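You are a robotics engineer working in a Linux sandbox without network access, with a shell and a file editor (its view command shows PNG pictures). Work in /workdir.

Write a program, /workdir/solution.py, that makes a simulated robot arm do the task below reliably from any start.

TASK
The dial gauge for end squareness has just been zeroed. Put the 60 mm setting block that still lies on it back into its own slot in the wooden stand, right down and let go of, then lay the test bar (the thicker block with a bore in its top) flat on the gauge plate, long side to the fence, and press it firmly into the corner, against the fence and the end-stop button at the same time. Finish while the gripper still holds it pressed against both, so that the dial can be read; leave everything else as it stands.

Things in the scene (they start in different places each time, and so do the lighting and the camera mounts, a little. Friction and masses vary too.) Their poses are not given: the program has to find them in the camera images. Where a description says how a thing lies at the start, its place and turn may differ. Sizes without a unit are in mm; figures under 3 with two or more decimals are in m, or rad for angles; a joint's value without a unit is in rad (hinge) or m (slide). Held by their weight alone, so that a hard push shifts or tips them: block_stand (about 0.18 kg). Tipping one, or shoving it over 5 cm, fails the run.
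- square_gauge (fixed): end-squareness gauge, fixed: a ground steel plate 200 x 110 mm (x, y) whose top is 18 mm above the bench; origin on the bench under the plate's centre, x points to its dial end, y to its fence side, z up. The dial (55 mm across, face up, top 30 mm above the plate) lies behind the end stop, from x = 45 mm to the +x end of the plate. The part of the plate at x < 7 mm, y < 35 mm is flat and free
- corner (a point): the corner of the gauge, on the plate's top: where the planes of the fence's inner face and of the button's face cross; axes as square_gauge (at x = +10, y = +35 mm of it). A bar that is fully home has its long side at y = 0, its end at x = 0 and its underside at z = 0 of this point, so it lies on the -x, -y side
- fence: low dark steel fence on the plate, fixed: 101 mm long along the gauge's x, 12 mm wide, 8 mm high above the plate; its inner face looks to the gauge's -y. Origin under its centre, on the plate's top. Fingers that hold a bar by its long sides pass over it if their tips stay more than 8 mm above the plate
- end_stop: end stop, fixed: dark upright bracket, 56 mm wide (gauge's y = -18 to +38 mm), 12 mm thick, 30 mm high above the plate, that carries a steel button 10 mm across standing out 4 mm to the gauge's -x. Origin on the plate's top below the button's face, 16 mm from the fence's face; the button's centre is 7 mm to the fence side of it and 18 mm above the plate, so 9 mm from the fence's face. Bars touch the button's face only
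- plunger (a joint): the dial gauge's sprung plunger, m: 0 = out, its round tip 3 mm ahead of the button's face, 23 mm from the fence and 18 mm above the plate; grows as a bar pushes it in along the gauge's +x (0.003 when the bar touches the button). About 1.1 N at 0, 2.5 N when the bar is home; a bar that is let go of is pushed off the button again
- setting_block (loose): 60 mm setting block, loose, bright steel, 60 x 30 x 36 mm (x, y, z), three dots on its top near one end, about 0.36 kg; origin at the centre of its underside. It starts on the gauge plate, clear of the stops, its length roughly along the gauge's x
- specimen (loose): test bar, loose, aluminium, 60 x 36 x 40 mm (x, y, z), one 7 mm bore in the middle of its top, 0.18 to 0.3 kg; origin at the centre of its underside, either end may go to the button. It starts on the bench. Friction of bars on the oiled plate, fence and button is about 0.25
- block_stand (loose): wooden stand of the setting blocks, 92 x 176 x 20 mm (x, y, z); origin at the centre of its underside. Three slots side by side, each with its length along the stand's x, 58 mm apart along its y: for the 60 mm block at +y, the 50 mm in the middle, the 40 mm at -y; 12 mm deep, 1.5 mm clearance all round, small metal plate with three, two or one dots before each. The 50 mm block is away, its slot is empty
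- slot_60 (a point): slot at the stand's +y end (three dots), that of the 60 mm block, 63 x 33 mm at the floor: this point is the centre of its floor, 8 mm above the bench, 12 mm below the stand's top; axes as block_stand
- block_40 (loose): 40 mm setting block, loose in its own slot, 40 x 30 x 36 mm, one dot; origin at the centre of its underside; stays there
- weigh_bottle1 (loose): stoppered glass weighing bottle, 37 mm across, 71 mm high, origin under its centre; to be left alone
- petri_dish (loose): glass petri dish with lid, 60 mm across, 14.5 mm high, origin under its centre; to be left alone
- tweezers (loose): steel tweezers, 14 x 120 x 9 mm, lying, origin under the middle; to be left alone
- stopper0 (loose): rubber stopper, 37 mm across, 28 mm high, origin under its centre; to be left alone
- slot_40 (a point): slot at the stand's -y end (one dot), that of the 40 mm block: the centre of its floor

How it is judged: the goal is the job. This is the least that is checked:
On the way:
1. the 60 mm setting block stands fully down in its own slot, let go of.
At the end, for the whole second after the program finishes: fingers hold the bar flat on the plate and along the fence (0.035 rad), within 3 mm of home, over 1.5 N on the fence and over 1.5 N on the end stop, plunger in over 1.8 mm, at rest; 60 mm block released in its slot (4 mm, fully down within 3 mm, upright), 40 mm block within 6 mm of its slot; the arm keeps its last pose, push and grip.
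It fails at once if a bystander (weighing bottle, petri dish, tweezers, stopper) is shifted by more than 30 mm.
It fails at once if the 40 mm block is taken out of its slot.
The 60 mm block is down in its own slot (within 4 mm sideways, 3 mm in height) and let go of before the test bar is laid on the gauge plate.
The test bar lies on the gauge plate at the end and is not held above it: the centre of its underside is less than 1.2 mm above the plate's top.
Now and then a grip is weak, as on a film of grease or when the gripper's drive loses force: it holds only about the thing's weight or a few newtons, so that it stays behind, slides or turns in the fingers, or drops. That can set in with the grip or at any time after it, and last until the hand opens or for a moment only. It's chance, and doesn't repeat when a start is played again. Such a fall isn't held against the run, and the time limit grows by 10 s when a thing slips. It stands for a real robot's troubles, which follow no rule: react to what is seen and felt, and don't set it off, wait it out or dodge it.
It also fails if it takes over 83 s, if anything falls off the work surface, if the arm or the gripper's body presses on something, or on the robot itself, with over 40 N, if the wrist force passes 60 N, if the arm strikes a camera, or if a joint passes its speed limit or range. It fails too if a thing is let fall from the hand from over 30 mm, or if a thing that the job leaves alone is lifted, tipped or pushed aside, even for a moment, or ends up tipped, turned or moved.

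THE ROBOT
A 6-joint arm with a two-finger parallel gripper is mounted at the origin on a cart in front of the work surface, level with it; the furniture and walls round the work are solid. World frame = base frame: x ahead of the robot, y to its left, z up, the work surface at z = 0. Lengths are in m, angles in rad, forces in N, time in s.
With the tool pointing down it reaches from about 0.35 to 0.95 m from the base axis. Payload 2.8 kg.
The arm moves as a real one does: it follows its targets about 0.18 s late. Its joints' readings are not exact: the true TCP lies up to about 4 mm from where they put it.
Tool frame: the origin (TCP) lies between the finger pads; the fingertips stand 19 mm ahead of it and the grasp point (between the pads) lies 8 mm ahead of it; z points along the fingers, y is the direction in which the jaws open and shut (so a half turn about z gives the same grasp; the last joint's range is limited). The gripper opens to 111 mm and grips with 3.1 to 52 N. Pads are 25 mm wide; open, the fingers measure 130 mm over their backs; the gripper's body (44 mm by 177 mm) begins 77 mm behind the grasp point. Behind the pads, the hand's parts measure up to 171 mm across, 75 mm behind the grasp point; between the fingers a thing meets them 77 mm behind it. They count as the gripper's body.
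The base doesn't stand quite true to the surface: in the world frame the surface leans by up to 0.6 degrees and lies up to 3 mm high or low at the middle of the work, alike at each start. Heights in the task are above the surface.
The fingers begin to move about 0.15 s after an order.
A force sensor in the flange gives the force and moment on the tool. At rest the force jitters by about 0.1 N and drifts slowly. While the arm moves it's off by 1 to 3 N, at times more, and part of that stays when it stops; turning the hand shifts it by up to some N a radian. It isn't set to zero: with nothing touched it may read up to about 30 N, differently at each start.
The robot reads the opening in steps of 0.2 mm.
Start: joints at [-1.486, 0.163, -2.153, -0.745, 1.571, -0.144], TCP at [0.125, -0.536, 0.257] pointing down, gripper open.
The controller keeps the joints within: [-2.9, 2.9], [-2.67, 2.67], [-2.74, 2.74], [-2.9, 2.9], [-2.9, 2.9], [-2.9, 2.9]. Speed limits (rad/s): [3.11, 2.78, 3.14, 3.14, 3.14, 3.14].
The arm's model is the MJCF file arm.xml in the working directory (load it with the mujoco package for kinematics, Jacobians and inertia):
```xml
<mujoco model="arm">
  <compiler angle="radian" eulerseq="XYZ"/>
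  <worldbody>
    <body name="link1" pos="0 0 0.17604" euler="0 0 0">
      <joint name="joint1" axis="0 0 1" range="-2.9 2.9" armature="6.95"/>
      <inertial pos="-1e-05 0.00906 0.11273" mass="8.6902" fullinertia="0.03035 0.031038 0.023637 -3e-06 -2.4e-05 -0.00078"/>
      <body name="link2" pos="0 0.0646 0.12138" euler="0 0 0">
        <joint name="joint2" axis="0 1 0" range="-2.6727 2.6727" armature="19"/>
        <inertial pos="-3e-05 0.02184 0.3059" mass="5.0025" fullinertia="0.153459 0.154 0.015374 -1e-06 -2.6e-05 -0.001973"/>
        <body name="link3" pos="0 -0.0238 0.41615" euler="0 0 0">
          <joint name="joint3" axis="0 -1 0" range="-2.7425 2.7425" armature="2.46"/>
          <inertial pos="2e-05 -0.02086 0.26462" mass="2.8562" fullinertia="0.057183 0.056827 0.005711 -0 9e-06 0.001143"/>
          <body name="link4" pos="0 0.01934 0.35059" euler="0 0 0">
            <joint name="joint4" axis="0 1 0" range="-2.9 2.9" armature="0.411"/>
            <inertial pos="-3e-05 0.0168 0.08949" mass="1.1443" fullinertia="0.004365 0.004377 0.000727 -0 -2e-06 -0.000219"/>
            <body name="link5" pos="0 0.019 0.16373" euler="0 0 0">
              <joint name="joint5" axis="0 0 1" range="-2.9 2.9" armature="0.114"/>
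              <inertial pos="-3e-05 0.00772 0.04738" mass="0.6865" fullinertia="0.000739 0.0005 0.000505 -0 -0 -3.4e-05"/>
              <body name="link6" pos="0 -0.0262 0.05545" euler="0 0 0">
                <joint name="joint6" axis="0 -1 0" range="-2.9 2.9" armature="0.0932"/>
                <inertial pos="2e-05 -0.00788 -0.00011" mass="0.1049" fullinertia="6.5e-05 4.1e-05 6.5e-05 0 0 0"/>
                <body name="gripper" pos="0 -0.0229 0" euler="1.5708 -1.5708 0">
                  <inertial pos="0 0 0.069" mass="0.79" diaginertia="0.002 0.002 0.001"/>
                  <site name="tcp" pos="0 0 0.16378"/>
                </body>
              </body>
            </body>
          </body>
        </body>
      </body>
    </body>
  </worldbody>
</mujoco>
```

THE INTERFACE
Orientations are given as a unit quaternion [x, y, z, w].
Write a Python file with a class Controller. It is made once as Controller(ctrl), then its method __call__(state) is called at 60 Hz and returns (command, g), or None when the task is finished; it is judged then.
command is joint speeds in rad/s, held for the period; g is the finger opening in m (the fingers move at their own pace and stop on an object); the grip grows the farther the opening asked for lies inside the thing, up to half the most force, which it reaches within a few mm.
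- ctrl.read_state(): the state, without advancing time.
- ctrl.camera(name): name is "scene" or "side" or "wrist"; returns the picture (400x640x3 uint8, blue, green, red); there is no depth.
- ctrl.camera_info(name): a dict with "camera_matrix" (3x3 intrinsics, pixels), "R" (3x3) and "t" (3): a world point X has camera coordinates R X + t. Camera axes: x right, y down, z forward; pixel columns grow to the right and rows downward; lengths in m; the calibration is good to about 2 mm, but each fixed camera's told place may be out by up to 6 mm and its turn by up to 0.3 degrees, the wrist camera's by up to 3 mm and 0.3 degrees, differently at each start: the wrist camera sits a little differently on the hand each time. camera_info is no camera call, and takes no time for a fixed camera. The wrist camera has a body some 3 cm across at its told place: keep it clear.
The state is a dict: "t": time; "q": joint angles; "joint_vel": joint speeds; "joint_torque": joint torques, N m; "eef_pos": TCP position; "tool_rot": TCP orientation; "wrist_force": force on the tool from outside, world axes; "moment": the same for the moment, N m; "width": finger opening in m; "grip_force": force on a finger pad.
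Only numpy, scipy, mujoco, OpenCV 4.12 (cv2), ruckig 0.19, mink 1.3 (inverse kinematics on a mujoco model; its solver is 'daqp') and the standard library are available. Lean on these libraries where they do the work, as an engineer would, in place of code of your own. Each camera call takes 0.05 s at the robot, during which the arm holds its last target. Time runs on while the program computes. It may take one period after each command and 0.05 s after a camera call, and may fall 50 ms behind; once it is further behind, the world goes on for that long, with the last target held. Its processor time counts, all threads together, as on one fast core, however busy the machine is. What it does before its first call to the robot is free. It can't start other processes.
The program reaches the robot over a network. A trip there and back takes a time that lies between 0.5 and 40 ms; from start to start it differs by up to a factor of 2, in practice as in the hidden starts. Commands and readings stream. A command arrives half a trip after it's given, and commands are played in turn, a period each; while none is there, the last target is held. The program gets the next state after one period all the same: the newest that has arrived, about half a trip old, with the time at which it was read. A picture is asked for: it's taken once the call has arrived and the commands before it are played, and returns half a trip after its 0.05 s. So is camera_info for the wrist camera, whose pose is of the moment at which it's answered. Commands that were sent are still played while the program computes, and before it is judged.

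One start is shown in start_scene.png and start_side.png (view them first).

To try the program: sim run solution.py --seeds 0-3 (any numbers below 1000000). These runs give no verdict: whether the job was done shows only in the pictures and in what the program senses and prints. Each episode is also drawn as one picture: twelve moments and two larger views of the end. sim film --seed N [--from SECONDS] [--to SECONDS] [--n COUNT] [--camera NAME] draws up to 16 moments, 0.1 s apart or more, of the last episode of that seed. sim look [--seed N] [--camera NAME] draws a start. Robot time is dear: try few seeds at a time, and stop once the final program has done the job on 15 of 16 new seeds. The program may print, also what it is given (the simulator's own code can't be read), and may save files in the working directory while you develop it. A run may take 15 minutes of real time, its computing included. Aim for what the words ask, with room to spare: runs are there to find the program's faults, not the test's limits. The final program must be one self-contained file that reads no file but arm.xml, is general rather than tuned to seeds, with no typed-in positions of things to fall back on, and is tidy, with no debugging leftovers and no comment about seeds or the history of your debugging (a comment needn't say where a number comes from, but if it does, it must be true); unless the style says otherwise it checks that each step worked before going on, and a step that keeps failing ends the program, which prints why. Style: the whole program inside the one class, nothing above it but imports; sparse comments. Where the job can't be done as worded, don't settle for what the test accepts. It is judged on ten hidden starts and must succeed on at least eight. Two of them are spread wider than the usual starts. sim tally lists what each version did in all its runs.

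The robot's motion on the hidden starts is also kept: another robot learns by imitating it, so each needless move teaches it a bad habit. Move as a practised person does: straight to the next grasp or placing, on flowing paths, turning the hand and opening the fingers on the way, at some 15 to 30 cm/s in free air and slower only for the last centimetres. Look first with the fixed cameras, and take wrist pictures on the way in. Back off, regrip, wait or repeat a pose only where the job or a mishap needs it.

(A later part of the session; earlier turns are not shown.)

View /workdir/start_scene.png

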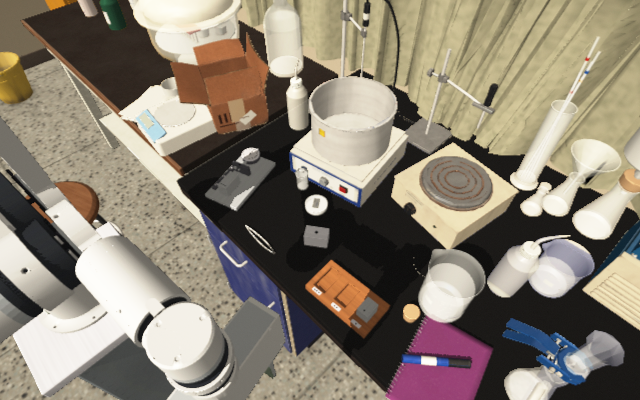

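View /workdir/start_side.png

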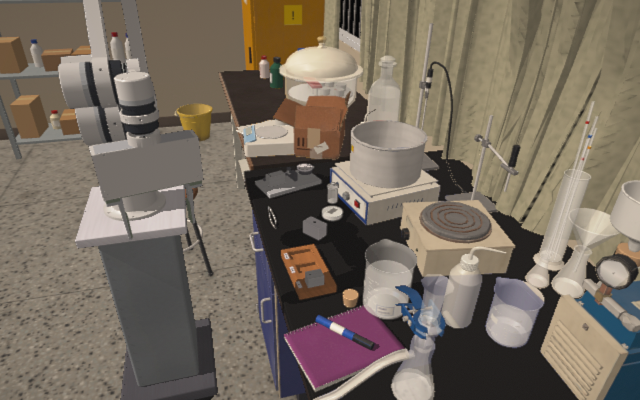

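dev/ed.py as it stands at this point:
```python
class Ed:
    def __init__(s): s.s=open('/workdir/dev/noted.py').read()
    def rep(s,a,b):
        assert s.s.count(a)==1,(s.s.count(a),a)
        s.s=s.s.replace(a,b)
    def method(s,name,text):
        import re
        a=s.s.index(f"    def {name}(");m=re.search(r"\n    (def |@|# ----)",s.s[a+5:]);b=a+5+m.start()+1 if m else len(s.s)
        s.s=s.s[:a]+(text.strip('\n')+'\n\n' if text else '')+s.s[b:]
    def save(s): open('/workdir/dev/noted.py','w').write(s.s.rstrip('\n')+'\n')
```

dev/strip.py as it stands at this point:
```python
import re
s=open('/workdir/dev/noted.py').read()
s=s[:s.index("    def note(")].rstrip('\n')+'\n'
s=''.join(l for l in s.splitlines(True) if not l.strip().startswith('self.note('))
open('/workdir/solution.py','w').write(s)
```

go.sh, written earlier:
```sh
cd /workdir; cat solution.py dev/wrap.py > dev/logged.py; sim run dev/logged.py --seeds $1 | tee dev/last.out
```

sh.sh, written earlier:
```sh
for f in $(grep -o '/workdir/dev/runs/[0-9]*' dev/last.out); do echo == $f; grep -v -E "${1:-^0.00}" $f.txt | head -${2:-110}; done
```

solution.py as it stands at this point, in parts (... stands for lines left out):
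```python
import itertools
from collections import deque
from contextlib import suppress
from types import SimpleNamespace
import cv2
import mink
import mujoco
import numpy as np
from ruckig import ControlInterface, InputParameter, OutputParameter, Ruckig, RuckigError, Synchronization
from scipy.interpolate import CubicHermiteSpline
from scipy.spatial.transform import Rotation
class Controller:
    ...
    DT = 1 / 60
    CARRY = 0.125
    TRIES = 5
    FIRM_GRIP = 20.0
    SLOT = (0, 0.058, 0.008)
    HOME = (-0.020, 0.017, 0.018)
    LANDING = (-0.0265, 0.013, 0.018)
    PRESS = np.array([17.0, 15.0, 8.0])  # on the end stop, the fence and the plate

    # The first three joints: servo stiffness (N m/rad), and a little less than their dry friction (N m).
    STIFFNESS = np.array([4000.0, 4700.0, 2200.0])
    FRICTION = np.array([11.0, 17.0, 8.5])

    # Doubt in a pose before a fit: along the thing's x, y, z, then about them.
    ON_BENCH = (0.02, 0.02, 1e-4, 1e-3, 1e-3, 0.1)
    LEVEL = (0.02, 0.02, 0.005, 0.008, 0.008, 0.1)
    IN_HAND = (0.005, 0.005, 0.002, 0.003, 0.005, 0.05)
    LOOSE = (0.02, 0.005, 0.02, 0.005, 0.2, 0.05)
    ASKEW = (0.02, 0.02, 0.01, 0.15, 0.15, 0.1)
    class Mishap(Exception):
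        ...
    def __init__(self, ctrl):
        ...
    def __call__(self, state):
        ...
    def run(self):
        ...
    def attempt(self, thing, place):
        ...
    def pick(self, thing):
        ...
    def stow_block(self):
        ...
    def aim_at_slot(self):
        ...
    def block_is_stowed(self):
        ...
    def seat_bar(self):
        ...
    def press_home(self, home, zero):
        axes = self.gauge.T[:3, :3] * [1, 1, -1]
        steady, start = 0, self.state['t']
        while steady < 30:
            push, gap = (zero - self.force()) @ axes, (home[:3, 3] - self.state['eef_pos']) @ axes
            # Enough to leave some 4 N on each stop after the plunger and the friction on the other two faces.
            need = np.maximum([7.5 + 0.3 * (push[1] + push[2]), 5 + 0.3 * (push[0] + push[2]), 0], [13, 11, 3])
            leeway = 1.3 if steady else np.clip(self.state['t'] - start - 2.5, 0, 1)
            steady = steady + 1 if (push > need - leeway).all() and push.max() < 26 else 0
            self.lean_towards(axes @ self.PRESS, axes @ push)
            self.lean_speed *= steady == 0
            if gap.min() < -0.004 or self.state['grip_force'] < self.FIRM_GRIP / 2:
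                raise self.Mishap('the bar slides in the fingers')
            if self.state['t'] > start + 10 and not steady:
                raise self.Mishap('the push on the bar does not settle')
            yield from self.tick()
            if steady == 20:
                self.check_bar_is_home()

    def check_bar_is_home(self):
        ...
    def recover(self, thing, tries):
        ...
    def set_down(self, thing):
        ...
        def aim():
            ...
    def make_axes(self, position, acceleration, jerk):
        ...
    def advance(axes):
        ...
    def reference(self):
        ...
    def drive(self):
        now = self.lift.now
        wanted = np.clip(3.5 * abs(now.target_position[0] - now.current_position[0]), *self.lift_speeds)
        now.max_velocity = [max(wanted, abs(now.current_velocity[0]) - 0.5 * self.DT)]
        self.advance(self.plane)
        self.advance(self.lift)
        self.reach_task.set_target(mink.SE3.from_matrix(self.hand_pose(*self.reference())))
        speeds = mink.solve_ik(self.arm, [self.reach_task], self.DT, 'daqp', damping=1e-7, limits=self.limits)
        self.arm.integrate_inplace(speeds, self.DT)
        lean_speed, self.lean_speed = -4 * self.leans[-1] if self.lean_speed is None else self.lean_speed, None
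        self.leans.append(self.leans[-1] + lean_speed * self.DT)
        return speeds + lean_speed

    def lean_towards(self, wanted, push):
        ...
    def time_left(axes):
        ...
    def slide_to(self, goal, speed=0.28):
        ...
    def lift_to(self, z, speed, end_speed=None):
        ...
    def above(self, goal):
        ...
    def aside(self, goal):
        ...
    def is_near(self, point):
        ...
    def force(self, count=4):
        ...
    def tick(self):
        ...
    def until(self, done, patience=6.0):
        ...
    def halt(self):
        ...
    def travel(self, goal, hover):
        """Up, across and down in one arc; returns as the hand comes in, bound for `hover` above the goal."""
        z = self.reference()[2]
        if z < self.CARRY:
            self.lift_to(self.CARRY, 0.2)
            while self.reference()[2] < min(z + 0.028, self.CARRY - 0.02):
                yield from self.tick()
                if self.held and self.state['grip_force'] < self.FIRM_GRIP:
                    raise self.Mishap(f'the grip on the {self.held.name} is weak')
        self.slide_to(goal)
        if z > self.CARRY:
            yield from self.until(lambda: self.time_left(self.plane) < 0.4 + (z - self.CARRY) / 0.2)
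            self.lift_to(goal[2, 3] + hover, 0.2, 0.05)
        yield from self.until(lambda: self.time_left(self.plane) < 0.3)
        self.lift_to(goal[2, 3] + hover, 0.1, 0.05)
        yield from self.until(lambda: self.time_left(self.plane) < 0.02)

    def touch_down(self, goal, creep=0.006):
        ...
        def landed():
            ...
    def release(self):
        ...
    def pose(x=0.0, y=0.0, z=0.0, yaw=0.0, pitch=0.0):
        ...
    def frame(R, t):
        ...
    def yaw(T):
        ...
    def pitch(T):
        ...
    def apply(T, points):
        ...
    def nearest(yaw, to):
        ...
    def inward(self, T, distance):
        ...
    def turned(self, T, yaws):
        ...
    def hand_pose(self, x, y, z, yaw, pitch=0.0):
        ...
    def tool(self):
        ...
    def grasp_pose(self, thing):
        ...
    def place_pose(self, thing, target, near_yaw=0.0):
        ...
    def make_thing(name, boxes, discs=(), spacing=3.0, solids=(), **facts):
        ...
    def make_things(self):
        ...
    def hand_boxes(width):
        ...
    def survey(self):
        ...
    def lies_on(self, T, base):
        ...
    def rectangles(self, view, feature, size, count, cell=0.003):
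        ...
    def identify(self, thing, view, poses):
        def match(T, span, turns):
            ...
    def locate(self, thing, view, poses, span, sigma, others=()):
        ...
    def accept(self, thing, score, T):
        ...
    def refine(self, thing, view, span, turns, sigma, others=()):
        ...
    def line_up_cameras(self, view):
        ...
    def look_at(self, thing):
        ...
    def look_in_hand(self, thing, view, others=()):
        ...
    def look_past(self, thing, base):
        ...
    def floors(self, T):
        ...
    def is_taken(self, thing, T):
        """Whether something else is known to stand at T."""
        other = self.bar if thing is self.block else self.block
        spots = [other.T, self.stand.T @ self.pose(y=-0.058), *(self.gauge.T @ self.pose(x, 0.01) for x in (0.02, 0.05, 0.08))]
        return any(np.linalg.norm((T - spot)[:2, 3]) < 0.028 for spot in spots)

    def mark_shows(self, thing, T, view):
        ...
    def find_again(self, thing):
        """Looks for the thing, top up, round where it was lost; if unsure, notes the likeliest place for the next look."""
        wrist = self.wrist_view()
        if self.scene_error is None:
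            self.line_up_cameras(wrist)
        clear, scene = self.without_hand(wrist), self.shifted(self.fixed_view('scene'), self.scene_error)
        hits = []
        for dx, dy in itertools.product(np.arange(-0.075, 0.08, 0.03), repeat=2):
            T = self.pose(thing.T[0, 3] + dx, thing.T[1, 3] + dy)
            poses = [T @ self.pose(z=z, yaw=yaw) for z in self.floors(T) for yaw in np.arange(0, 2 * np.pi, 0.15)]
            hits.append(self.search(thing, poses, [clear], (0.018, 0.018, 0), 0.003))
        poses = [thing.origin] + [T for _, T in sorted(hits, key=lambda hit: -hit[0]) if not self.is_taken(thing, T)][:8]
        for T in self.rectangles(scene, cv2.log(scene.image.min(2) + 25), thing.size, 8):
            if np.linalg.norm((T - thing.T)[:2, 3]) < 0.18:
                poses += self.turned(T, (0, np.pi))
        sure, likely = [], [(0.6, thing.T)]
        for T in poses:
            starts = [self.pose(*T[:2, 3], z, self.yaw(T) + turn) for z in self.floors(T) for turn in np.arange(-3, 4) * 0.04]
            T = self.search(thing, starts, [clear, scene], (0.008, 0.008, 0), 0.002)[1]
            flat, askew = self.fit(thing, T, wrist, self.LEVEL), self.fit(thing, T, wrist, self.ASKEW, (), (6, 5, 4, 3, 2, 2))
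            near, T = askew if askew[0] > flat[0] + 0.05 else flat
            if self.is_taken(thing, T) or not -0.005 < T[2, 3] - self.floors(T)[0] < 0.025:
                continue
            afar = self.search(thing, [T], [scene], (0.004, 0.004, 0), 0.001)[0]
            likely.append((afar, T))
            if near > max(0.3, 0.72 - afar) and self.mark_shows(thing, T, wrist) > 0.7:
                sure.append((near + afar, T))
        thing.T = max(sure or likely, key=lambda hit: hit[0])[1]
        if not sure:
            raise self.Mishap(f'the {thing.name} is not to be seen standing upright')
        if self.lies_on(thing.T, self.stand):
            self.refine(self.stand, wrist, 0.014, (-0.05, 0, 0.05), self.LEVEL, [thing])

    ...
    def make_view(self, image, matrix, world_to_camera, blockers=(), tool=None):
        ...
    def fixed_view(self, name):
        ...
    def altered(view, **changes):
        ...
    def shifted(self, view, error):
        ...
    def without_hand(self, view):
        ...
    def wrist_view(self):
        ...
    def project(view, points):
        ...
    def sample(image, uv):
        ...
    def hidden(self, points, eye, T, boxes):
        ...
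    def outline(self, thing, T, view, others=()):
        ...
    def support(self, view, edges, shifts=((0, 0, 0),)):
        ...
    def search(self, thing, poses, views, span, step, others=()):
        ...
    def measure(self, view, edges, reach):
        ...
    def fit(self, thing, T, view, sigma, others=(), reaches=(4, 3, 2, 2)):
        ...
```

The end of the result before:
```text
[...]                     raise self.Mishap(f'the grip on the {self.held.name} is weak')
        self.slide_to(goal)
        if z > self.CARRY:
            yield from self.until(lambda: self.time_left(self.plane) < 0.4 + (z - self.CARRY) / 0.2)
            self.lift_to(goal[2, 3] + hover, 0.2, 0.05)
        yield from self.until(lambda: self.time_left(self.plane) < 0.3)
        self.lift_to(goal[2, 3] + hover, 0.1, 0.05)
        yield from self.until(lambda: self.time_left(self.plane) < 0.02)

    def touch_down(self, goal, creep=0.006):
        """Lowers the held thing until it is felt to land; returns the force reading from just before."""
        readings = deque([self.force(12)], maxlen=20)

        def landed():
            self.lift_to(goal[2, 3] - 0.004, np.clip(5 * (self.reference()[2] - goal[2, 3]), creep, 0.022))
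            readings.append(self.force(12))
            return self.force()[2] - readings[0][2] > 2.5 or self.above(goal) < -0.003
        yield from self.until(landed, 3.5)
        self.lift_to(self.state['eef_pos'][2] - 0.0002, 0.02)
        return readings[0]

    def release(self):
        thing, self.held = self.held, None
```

```bash
cd /workdir && grep -h ' press ' dev/runs/23[6-9]*.txt dev/runs/24*.txt | awk '{print $NF}' | sort | uniq -c; cat > dev/e17.py <<'EOF'
from ed import Ed
e=Ed()
e.rep("self.state['grip_force'] < self.FIRM_GRIP / 2:\n                raise self.Mishap('the bar slides in the fingers')","self.state['grip_force'] < self.FIRM_GRIP:\n                raise self.Mishap('the grip on the bar gives way')")
e.rep("""        lean_speed, self.lean_speed = -4 * self.leans[-1] if self.lean_speed is None else self.lean_speed, None
        self.leans.append(self.leans[-1] + lean_speed * self.DT)
        return speeds + lean_speed
""","""        lean_speed = -4 * self.leans[-1] if self.lean_speed is None else self.lean_speed  # it fades unless kept up
        self.leans.append(self.leans[-1] + lean_speed * self.DT)
        self.lean_speed = None
        return speeds + lean_speed
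""")
e.rep("""        spots = [other.T, self.stand.T @ self.pose(y=-0.058), *(self.gauge.T @ self.pose(x, 0.01) for x in (0.02, 0.05, 0.08))]
""","""        stop_and_dial = [self.gauge.T @ self.pose(x, 0.01) for x in (0.02, 0.05, 0.08)]
        spots = [other.T, self.stand.T @ self.pose(y=-self.SLOT[1]), *stop_and_dial]
""")
e.rep("""            starts = [self.pose(*T[:2, 3], z, self.yaw(T) + turn) for z in self.floors(T) for turn in np.arange(-3, 4) * 0.04]
""","""            starts = [self.pose(*T[:2, 3], z, self.yaw(T) + k * 0.04) for z in self.floors(T) for k in range(-3, 4)]
""")
e.rep("""            flat, askew = self.fit(thing, T, wrist, self.LEVEL), self.fit(thing, T, wrist, self.ASKEW, (), (6, 5, 4, 3, 2, 2))
""","""            flat = self.fit(thing, T, wrist, self.LEVEL)
            askew = self.fit(thing, T, wrist, self.ASKEW, reaches=(6, 5, 4, 3, 2, 2))
""")
e.rep("# on the end stop, the fence and the plate","# N, towards the end stop, the fence and the plate")
e.save()
EOF
cd dev && python e17.py && python strip.py && cd .. && grep -n -E 'note|show\(|seed' solution.py; sed -n 375,700p solution.py | sed -n '95,275p'; sim run solution.py --seeds 100-103
```

```text
    342 26
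614:        """Looks for the thing, top up, round where it was lost; if unsure, notes the likeliest place for the next look."""

    @staticmethod
    def hand_boxes(width):
        y = width / 2 * 1000 + 3
        finger = [[(-15, y, -70), (15, y + 11, 21)], [(-22, y, -70), (22, y + 40, -50)]]
        other_finger = [[(a[0], -b[1], a[2]), (b[0], -a[1], b[2])] for a, b in finger]
        return np.array([*finger, *other_finger, [(-25, -90, -140), (25, 90, -66)]]) / 1000

    # ---- finding things

    def survey(self):
        info = self.ctrl.camera_info('wrist')
        self.wrist_matrix, self.wrist_mount = info['camera_matrix'], self.frame(info['R'], info['t']) @ self.tool()
        scene, side = self.fixed_view('scene'), self.fixed_view('side')
        gauge, stand, block, bar = self.gauge, self.stand, self.block, self.bar
        blue, _, red = cv2.split(scene.image)
        pale, wood = cv2.log(np.minimum(blue, red) + 25), cv2.log(np.maximum(red - blue, 0) + 25)

        plates = self.rectangles(scene, pale, gauge.size, 4)
        self.identify(gauge, scene, [T for plate in plates for T in self.turned(plate, (0, np.pi))])
        self.identify(stand, scene, self.rectangles(scene, wood, stand.size, 3))
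        ends = self.project(scene, self.apply(stand.T, np.array([[0, -0.058, 0.044], [0, 0.058, 0.044]])))[0]
        steel_end, empty_end = self.sample(cv2.blur(wood, (5, 5)), ends[None])[0]
        if steel_end > empty_end:
            stand.T = stand.T @ self.pose(yaw=np.pi)
        self.identify(bar, scene, [T for T in self.rectangles(scene, pale, bar.size, 10)
                                   if not self.lies_on(T, gauge) and not self.lies_on(T, stand)])

        from_side = self.search(gauge, [gauge.T], [side], (0.021, 0.021, 0), 0.003)[1]
        from_side = self.fit(gauge, from_side, side, self.ON_BENCH)[1]
        views = [scene, self.shifted(side, from_side @ np.linalg.inv(gauge.T))]
        poses = self.turned(gauge.T @ self.pose(-0.05, -0.008, 0.018), np.arange(-0.36, 0.37, 0.06))
        block.T = self.search(block, poses, views, (0.028, 0.028, 0), 0.002, [gauge])[1]

    def lies_on(self, T, base):
        return (np.abs((np.linalg.inv(base.T) @ T)[:2, 3]) < base.size[:2] / 2).all()

    def rectangles(self, view, feature, size, count, cell=0.003):
        """Poses within the arm's reach where a bright rectangle shows as the top of a box of this size."""
        top = np.c_[view.P[:, :2], view.P[:, 3] + size[2] * view.P[:, 2]]
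        middle = np.linalg.solve(top, [view.image.shape[1] / 2, view.image.shape[0] / 2, 1])
        n, found = int(1.2 / cell), []
        a, b = np.round(size[:2] / 2 / cell).astype(int)
        for yaw in np.arange(0, np.pi / 2, 2.2 / max(a, b)):
            grid = self.pose(*middle[:2] / middle[2], 0, yaw) @ np.diag([cell, cell, 1, 1]) @ self.pose(-n / 2, -n / 2)
            grid = np.delete(np.delete(grid, 2, 0), 2, 1)
            flat = cv2.warpPerspective(feature, top @ grid, (n, n), flags=cv2.INTER_LINEAR | cv2.WARP_INVERSE_MAP,
                                       borderMode=cv2.BORDER_REPLICATE)
            dx, dy = (np.clip(np.roll(flat, -2, k) - np.roll(flat, 2, k), -0.6, 0.6) for k in (1, 0))
            for turn, p, q in ((0, a, b), (np.pi / 2, b, a)):
                ends, sides = cv2.blur(dx, (1, 2 * q - 1)), cv2.blur(dy, (2 * p - 1, 1))
                score = sum(np.sqrt(np.maximum(edge, 0)) for edge in (
                    np.roll(ends, p, 1), -np.roll(ends, -p, 1), np.roll(sides, q, 0), -np.roll(sides, -q, 0)))
                for _ in range(count):
                    _, best, _, at = cv2.minMaxLoc(score)
                    cv2.circle(score, at, int(min(a, b)), 0, -1)
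                    found.append((best, *(grid @ [*at, 1])[:2], yaw + turn))
        poses = []
        for _, x, y, yaw in sorted(found, reverse=True):
            if 0.33 < np.hypot(x, y) < 0.95 and all(np.hypot(*T[:2, 3] - [x, y]) > size[:2].min() / 2 for T in poses):
                poses.append(self.pose(x, y, 0, yaw))
        return poses[:count]

    def identify(self, thing, view, poses):
        def match(T, span, turns):
            T = self.search(thing, self.turned(T, turns / thing.size.max()), [view], (span, span, 0), 0.002)[1]
            T = self.fit(thing, T, view, self.ON_BENCH, reaches=(2, 1.5))[1]
            return self.support(view, self.outline(thing, T, view))[0], T

        fits = [match(T, 0.008, np.linspace(-0.006, 0.006, 3)) for T in poses]
        score, T = max(fits, key=lambda fit: fit[0], default=(0, None))
        if score < 0.45:
            raise self.Mishap(f'the {thing.name} is not in sight')
        thing.T = max((score, T), match(T, 0.016, np.linspace(-0.009, 0.009, 7)), key=lambda fit: fit[0])[1]

    def locate(self, thing, view, poses, span, sigma, others=()):
        return self.fit(thing, self.search(thing, poses, [view], span, 0.002, others)[1], view, sigma, others)

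    def accept(self, thing, score, T):
        if score < 0.24:
            raise self.Mishap(f'the {thing.name} is not where it was expected')
        thing.T = T

    def refine(self, thing, view, span, turns, sigma, others=()):
        self.accept(thing, *self.locate(thing, view, self.turned(thing.T, turns), (span, span, 0), sigma, others))

    def line_up_cameras(self, view):
        """Takes the gauge's place in a wrist picture for true, and moves all that the scene camera saw with it."""
        gauge, before = self.gauge, self.gauge.T
        self.refine(gauge, view, 0.016, (-0.025, 0, 0.025), self.LEVEL, [self.block])
        self.scene_error = self.pose(*(before - gauge.T)[:3, 3])
        self.block.T = gauge.T @ np.linalg.inv(before) @ self.block.T
        for other in (self.stand, self.bar):
            other.T = self.pose(*(gauge.T - before)[:2, 3]) @ other.T

    def look_at(self, thing):
        view, turns = self.wrist_view(), np.arange(-0.15, 0.16, 0.05)
        if self.scene_error is None:
            self.line_up_cameras(view)
            self.refine(thing, view, 0.01, [*turns, *turns + np.pi], self.ON_BENCH)
        else:
            self.refine(thing, view, 0.014, turns, self.LEVEL)

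    def look_in_hand(self, thing, view, others=()):
        thing.T = view.tool @ thing.in_hand
        view = self.altered(view, blockers=[(view.tool, self.hand_boxes(0)[-1:])])
        best = self.locate(thing, view, [thing.T], (0.004, 0.004, 0), self.IN_HAND, others)
        if best[0] < 0.58 or np.linalg.norm((best[1] - thing.T)[:3, 3]) > 0.005:
            slid = [view.tool @ self.pose(z=0.014, pitch=pitch) @ self.pose(z=-0.008) @ thing.in_hand
                    for pitch in np.arange(-0.6, 0.61, 0.1)]
            fits = [self.locate(thing, view, [T], (0.008, 0.004, 0.012), self.LOOSE, others) for T in slid]
            best = max([best] + [(score - 0.06, T) for score, T in fits], key=lambda fit: fit[0])
        self.accept(thing, *best)
        thing.in_hand = np.linalg.inv(view.tool) @ thing.T

    def look_past(self, thing, base):
        """Measures the thing in the hand and the place for it in one picture, so that the camera's error cancels."""
        view = self.wrist_view()
        thing.T = view.tool @ thing.in_hand
        self.refine(base, view, 0.014, (-0.025, 0, 0.025), self.LEVEL, [thing])
        self.look_in_hand(thing, view, [base])

    def floors(self, T):
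        """The heights of the surfaces that a thing at T may stand on."""
        gauge, stand = self.gauge.T[2, 3], self.stand.T[2, 3]
        if self.lies_on(T, self.gauge):
            return [gauge + 0.018]
        return [stand + 0.008, stand + 0.02] if self.lies_on(T, self.stand) else [(gauge + stand) / 2]

    def is_taken(self, thing, T):
        """Whether something else is known to stand at T."""
        other = self.bar if thing is self.block else self.block
        stop_and_dial = [self.gauge.T @ self.pose(x, 0.01) for x in (0.02, 0.05, 0.08)]
        spots = [other.T, self.stand.T @ self.pose(y=-self.SLOT[1]), *stop_and_dial]
        return any(np.linalg.norm((T - spot)[:2, 3]) < 0.028 for spot in spots)

    def mark_shows(self, thing, T, view):
        """The share of the dots or the bore on the thing's top that the picture bears out."""
        edges = self.outline(thing, T, view)
        if not edges.flat.any():
            return 0.0
        gaps, trust = self.measure(view, edges, 2)
        return (trust * (np.abs(gaps) < 1))[edges.flat].sum() / thing.flat.sum()

    def find_again(self, thing):
        """Looks for the thing, top up, round where it was lost; if unsure, notes the likeliest place for the next look."""
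        wrist = self.wrist_view()
        if self.scene_error is None:
            self.line_up_cameras(wrist)
        clear, scene = self.without_hand(wrist), self.shifted(self.fixed_view('scene'), self.scene_error)
        hits = []
        for dx, dy in itertools.product(np.arange(-0.075, 0.08, 0.03), repeat=2):
            T = self.pose(thing.T[0, 3] + dx, thing.T[1, 3] + dy)
            poses = [T @ self.pose(z=z, yaw=yaw) for z in self.floors(T) for yaw in np.arange(0, 2 * np.pi, 0.15)]
            hits.append(self.search(thing, poses, [clear], (0.018, 0.018, 0), 0.003))
        poses = [thing.origin] + [T for _, T in sorted(hits, key=lambda hit: -hit[0]) if not self.is_taken(thing, T)][:8]
        for T in self.rectangles(scene, cv2.log(scene.image.min(2) + 25), thing.size, 8):
            if np.linalg.norm((T - thing.T)[:2, 3]) < 0.18:
                poses += self.turned(T, (0, np.pi))
        sure, likely = [], [(0.6, thing.T)]
        for T in poses:
            starts = [self.pose(*T[:2, 3], z, self.yaw(T) + k * 0.04) for z in self.floors(T) for k in range(-3, 4)]
            T = self.search(thing, starts, [clear, scene], (0.008, 0.008, 0), 0.002)[1]
            flat = self.fit(thing, T, wrist, self.LEVEL)
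            askew = self.fit(thing, T, wrist, self.ASKEW, reaches=(6, 5, 4, 3, 2, 2))
            near, T = askew if askew[0] > flat[0] + 0.05 else flat
            if self.is_taken(thing, T) or not -0.005 < T[2, 3] - self.floors(T)[0] < 0.025:
                continue
            afar = self.search(thing, [T], [scene], (0.004, 0.004, 0), 0.001)[0]
            likely.append((afar, T))
            if near > max(0.3, 0.72 - afar) and self.mark_shows(thing, T, wrist) > 0.7:
                sure.append((near + afar, T))
        thing.T = max(sure or likely, key=lambda hit: hit[0])[1]
        if not sure:
            raise self.Mishap(f'the {thing.name} is not to be seen standing upright')
        if self.lies_on(thing.T, self.stand):
            self.refine(self.stand, wrist, 0.014, (-0.05, 0, 0.05), self.LEVEL, [thing])

    # ---- pictures

    def make_view(self, image, matrix, world_to_camera, blockers=(), tool=None):
seed 100: ran (21.17 s, 0.33 s of it while the program computed)
  peaks (forces smoothed over 0.04 s; joint_speed as a share of its limit): {'wrist_N': 22.21, 'joint_speed': 0.58}
  printed:
    Done: the block is in its slot and the bar is pressed home.
seed 101: ran (21.12 s, 0.33 s of it while the program computed)
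  peaks (forces smoothed over 0.04 s; joint_speed as a share of its limit): {'wrist_N': 28.88, 'joint_speed': 0.33}
  printed:
    Done: the block is in its slot and the bar is pressed home.
seed 102: ran (20.22 s, 0.35 s of it while the program computed)
  peaks (forces smoothed over 0.04 s; joint_speed as a share of its limit): {'wrist_N': 31.66, 'joint_speed': 0.37}
  printed:
    Done: the block is in its slot and the bar is pressed home.
seed 103: ran (20.71 s, 0.31 s of it while the program computed)
  peaks (forces smoothed over 0.04 s; joint_speed as a share of its limit): {'wrist_N': 29.26, 'joint_speed': 0.36}
  printed:
    Done: the block is in its slot and the bar is pressed home.
seed 100 drawn, picture: /workdir/pics/film_39_100.png
seed 101 drawn, picture: /workdir/pics/film_39_101.png
seed 102 drawn, picture: /workdir/pics/film_39_102.png
seed 103 drawn, picture: /workdir/pics/film_39_103.png
4 run
```

```bash
cd /workdir && cat > dev/ends.py <<'EOF'
import sys,glob,cv2,numpy as np
rows=[]
for s in sys.argv[1:]:
    im=cv2.imread(sorted(glob.glob(f'pics/film_*_{s}.png'))[-1])
    w=im[675:1075,130:450];sd=cv2.resize(im[800:1050,780:1020],(384,400),interpolation=cv2.INTER_CUBIC)
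    t=np.hstack([w,sd]);cv2.putText(t,s,(5,390),0,.8,(0,255,255),2);rows.append(t)
while len(rows)%2: rows.append(rows[0]*0)
cv2.imwrite('dev/a.png',np.vstack([np.hstack(rows[k:k+2]) for k in range(0,len(rows),2)]))
EOF
python dev/ends.py 100 101 102 103; sim tally | tail -3
```

View /workdir/dev/a.png

```text
version 13, dev/logged.py: 2 runs, on seeds 11,14; peak wrist force 30 N, highest fall 0 mm, largest shift of a thing to be left alone 0 mm
version 14, dev/logged.py: 2 runs, on seeds 12-13; peak wrist force 34 N, highest fall 0 mm, largest shift of a thing to be left alone 0 mm
version 15, solution.py as it stands: 4 runs, on seeds 100-103; peak wrist force 32 N, highest fall 0 mm, largest shift of a thing to be left alone 4 mm
```

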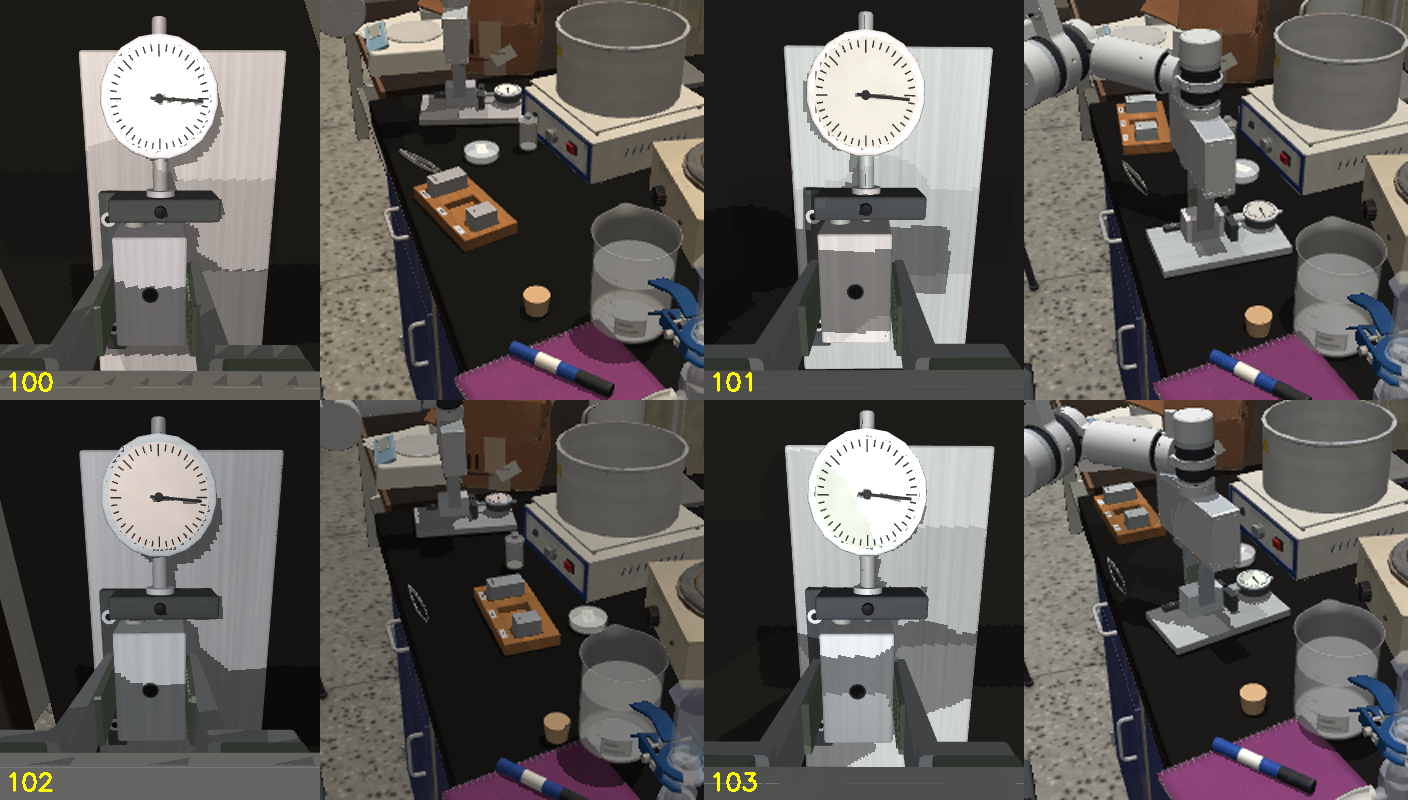

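```bash
cd /workdir && sim film --help | head -20; for s in 100 101 102 103; do sim film --seed $s --n 2 --camera side;  done; sim tally | tail -9
```

```text
usage: sim film [-h] [--seed SEED] [--from START] [--to STOP] [--n N]
                [--camera CAMERA]

options:
  -h, --help       show this help message and exit
  --seed SEED
  --from START
  --to STOP
  --n N
  --camera CAMERA
picture: /workdir/pics/part_4_100.png
picture: /workdir/pics/part_5_101.png
picture: /workdir/pics/part_6_102.png
picture: /workdir/pics/part_7_103.png
version 7, dev/logged.py: 2 runs, on seeds 1-2; peak wrist force 27 N, highest fall 0 mm, largest shift of a thing to be left alone 0 mm
version 8, dev/logged.py: 4 runs, on seeds 3-6; peak wrist force 33 N, highest fall 0 mm, largest shift of a thing to be left alone 0 mm
version 9, dev/injected.py: 1 runs, on seeds 7; peak wrist force 30 N, highest fall 0 mm, largest shift of a thing to be left alone 0 mm
version 10, dev/injected.py: 2 runs, on seeds 8-9; peak wrist force 64 N, highest fall 69 mm, largest shift of a thing to be left alone 117 mm
version 11, dev/injected.py: 1 runs, on seeds 9; peak wrist force 5 N, highest fall 48 mm, largest shift of a thing to be left alone 11 mm
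version 12, dev/injected.py: 1 runs, on seeds 11; peak wrist force 38 N, highest fall 11 mm, largest shift of a thing to be left alone 3 mm
version 13, dev/logged.py: 2 runs, on seeds 11,14; peak wrist force 30 N, highest fall 0 mm, largest shift of a thing to be left alone 0 mm
version 14, dev/logged.py: 2 runs, on seeds 12-13; peak wrist force 34 N, highest fall 0 mm, largest shift of a thing to be left alone 0 mm
version 15, solution.py as it stands: 4 runs, on seeds 100-103; peak wrist force 32 N, highest fall 0 mm, largest shift of a thing to be left alone 4 mm
```

```bash
cd /workdir && python - <<'EOF'
import cv2,numpy as np,glob
rows=[]
for s in (100,101,102,103):
    im=cv2.imread(glob.glob(f'pics/part_*_{s}.png')[0]);print(im.shape);h,w=im.shape[:2]
    a,b=im[:,:w//2],im[:,w//2:]
    d=np.clip(128+2*(b.astype(int)-a),0,255).astype(np.uint8)
    c=lambda x:cv2.resize(x[int(h*.33):int(h*.78),int(w/2*.32):int(w/2*.66)],(560,480),interpolation=cv2.INTER_CUBIC)
    rows.append(np.hstack([c(a),c(b),c(d)]))
cv2.imwrite('dev/a.png',np.vstack(rows))
EOF
```

View /workdir/dev/a.png

```text
(450, 1200, 3)
(450, 1200, 3)
(450, 1200, 3)
(450, 1200, 3)
```

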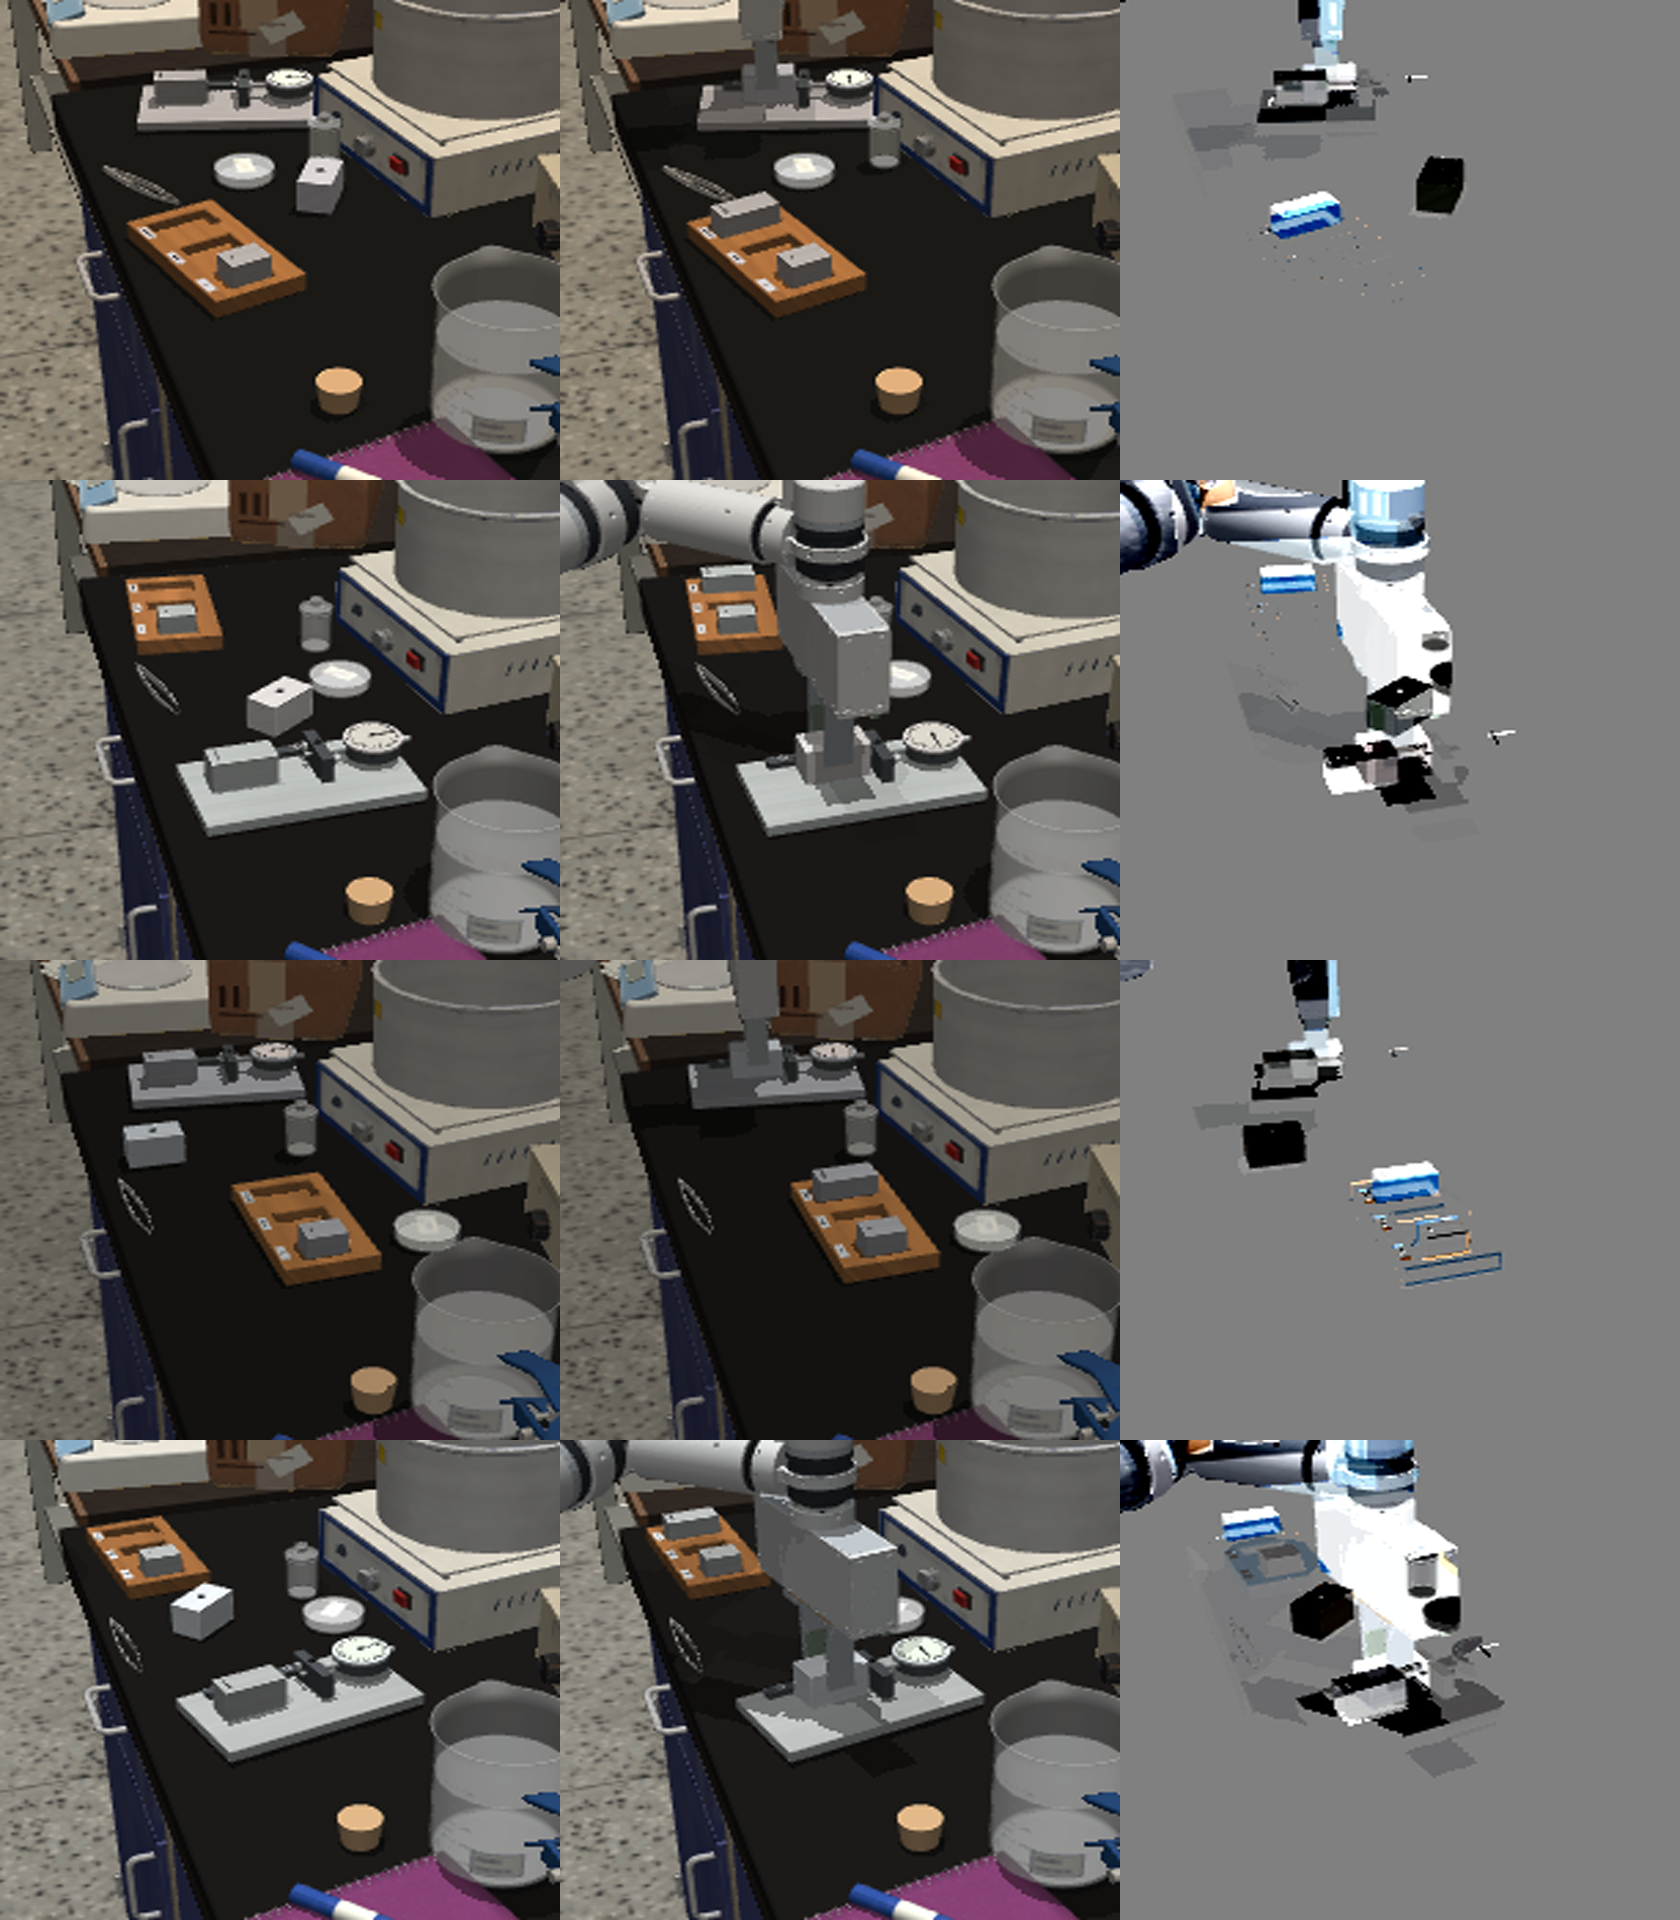

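```bash
cd /workdir && sim film --seed 102 --from 6.6 --to 11.1 --n 16 --camera wrist
```

```text
picture: /workdir/pics/part_8_102.png
```

View /workdir/pics/part_8_102.png

```bash
cd /workdir && bash dev/go.sh 102; bash dev/sh.sh 'cand|press' 70 | cut -c1-130; sim tally | tail -2
```

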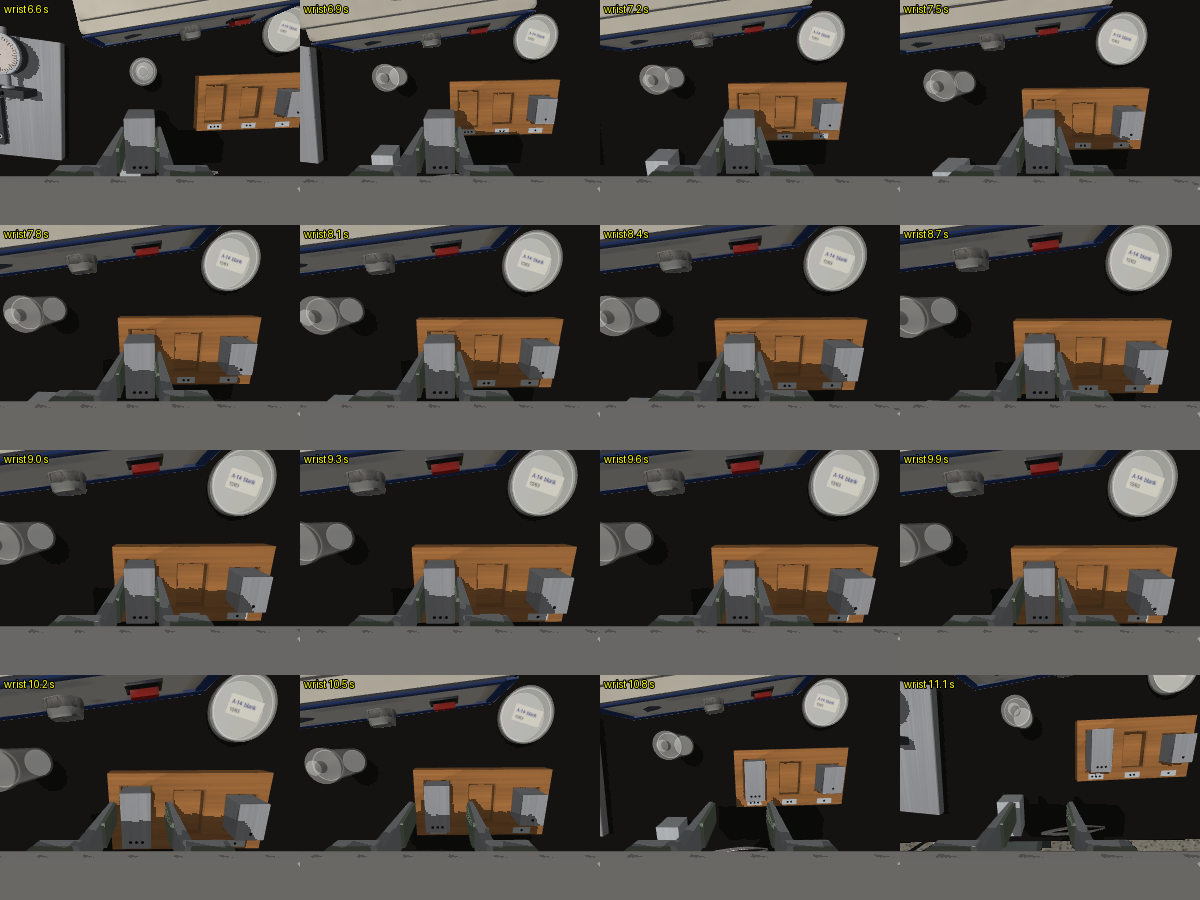

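```text
seed 102: ran (20.29 s, 0.37 s of it while the program computed)
  peaks (forces smoothed over 0.04 s; joint_speed as a share of its limit): {'wrist_N': 27.64, 'joint_speed': 0.37}
  printed:
    /workdir/dev/runs/247694521
    Done: the block is in its slot and the bar is pressed home.
seed 102 drawn, picture: /workdir/pics/film_40_102.png
1 run
== /workdir/dev/runs/247694521
0.00 gauge [0.68, 0.49, 0.35, 0.35]
0.00 stand [0.87, 0.19, 0.1]
0.00 bar [0.81, 0.44, 0.43, 0.36]
0.00 survey [529.3  61.4  -0.    0.    0.   -7.7] [ 530.9 -307.6   -0.     0.     0.     1.8] [ 425.2 -106.9   -0.    -0.     0.  
0.00 in slot [-39.  319.1  10.    0.    0.   -9.6]
3.55 refine gauge 0.63 [533.6  60.6  -5.1   0.2   0.2  -6.7] [ 4.4 -0.2 -5.1  0.2  0.2  1. ]
3.55 refine block 0.57 [482.5  67.3  13.    0.2   0.2  -2.6] [-1.6  0.8 -0.  -0.   0.   4.1]
7.14 refine stand 0.68 [ 535.9 -307.1   -5.9    0.1    0.2    2.6] [ 0.8  1.2 -5.9  0.1  0.2  0.7]
7.14 in hand 0.71
7.14 refine block 0.71 [ 526.8 -234.9   88.2   -0.2   -0.2    2. ] [-0.3  1.2 -0.2  0.   0.1  0.3]
7.76 refine stand 0.76 [ 535.4 -307.3   -6.9    0.2    0.2    2.6] [-0.6 -0.1 -1.   0.   0.   0. ]
7.76 in hand 0.72
7.76 refine block 0.72 [ 532.1 -248.4   35.5    0.2    0.5    2.5] [-0.1  0.  -0.1 -0.   0.1 -0.1]
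8.26 down [ 0.3  0.3 18.9] [-0.   0.3 -0.1]
8.36 down [ 0.1  0.1 16.6] [0.3 0.2 0.5]
8.46 down [-0.  -0.4 14.4] [ 0.2 -0.1  0.3]
8.56 down [-0.1 -0.4 12.2] [-0.3 -0.3  0. ]
8.66 down [-0.1 -0.4  9.9] [-0.2 -0.3  0.2]
8.76 down [-0.1 -0.4  7.7] [-0.5  0.3  0.2]
8.86 down [-0.1 -0.4  5.5] [-0.5  0.7  0. ]
8.96 down [-0.2 -0.3  3.5] [-0.4  0.5  0.7]
9.06 down [-0.2 -0.3  2.2] [-0.1 -0.1  0.1]
9.16 down [-0.2 -0.4  1.6] [ 0.3 -0.2 -0.2]
9.26 down [-0.1 -0.4  1.2] [ 0.5 -0.4 -0.6]
9.36 down [-0.  -0.5  0.6] [ 0.8 -0.1 -0. ]
9.46 down [-0.1 -0.4 -0.1] [ 0.4 -0.1 -0.7]
9.56 down [-0.1 -0.4 -0.8] [ 0.  -0.2 -0.2]
9.66 down [-0.  -0.4 -1.3] [-0.8  0.2  1.2]
10.02 refine stand 0.83 [ 535.5 -307.3   -6.2    0.1    0.3    2.6] [ 0.1 -0.1  0.7 -0.   0.1 -0. ]
10.02 refine block 0.57 [ 533.9 -250.6    0.7    0.1    0.3    2.8] [ 0.9 -0.6  0.8  0.   0.   0.2]
10.02 in slot [ 0.9 -1.2 -1.2 -0.1 -0.   0.2]
11.47 refine bar 0.75 [ 428.6 -107.3   -4.6   -0.    -0.2 -179.9] [ 0.9 -0.5 -4.6 -0.  -0.2  1.4]
14.54 refine gauge 0.61 [533.8  60.1  -5.    0.3   0.3  -6.6] [ 0.3 -0.4  0.2  0.1  0.1  0.1]
14.54 in hand 0.69
14.54 refine bar 0.69 [507.5  68.3  80.7  -0.1   0.4 174.3] [ 0.4 -0.9 -1.4  0.  -0.   0.4]
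15.39 down [-6.5 -2.8 10.8] [ 0.  -0.4  0.7]
15.49 down [-6.4 -2.9  8.4] [ 0.3 -0.2  0.1]
15.59 down [-6.6 -2.8  6.1] [ 0.2 -0.4  0.8]
15.69 down [-5.5 -2.9  4.2] [ 0.4  0.2 -0. ]
15.79 down [-4.2 -2.9  2.7] [ 0.3  0.1 -0.2]
15.89 down [-3.  -2.9  1.7] [-0.8  0.4 -0. ]
15.99 down [-1.7 -2.5  1.5] [-2.   0.2 -0. ]
16.09 down [-0.8 -1.6  1.3] [-4.1 -0.6  0.4]
16.19 down [-0.7 -1.1  0.9] [-5.3  0.1  0.7]
18.80 refine gauge 0.61 [533.9  60.1  -4.8   0.2   0.2  -6.5] [ 0.1 -0.1  0.2 -0.1 -0.1  0.1]
18.80 in hand 0.65
18.80 refine bar 0.65 [515.3  79.1  13.3   0.2  -0.1 173.8] [ 0.3  0.  -0.6 -0.  -0.   0.2]
18.80 home [  -0.7   -0.2   -0.     0.4    0.1 -179.7]
version 15, solution.py as it stands: 4 runs, on seeds 100-103; peak wrist force 32 N, highest fall 0 mm, largest shift of a thing to be left alone 4 mm
version 16, dev/logged.py: 1 runs, on seeds 102; peak wrist force 28 N, highest fall 0 mm, largest shift of a thing to be left alone 1 mm
```

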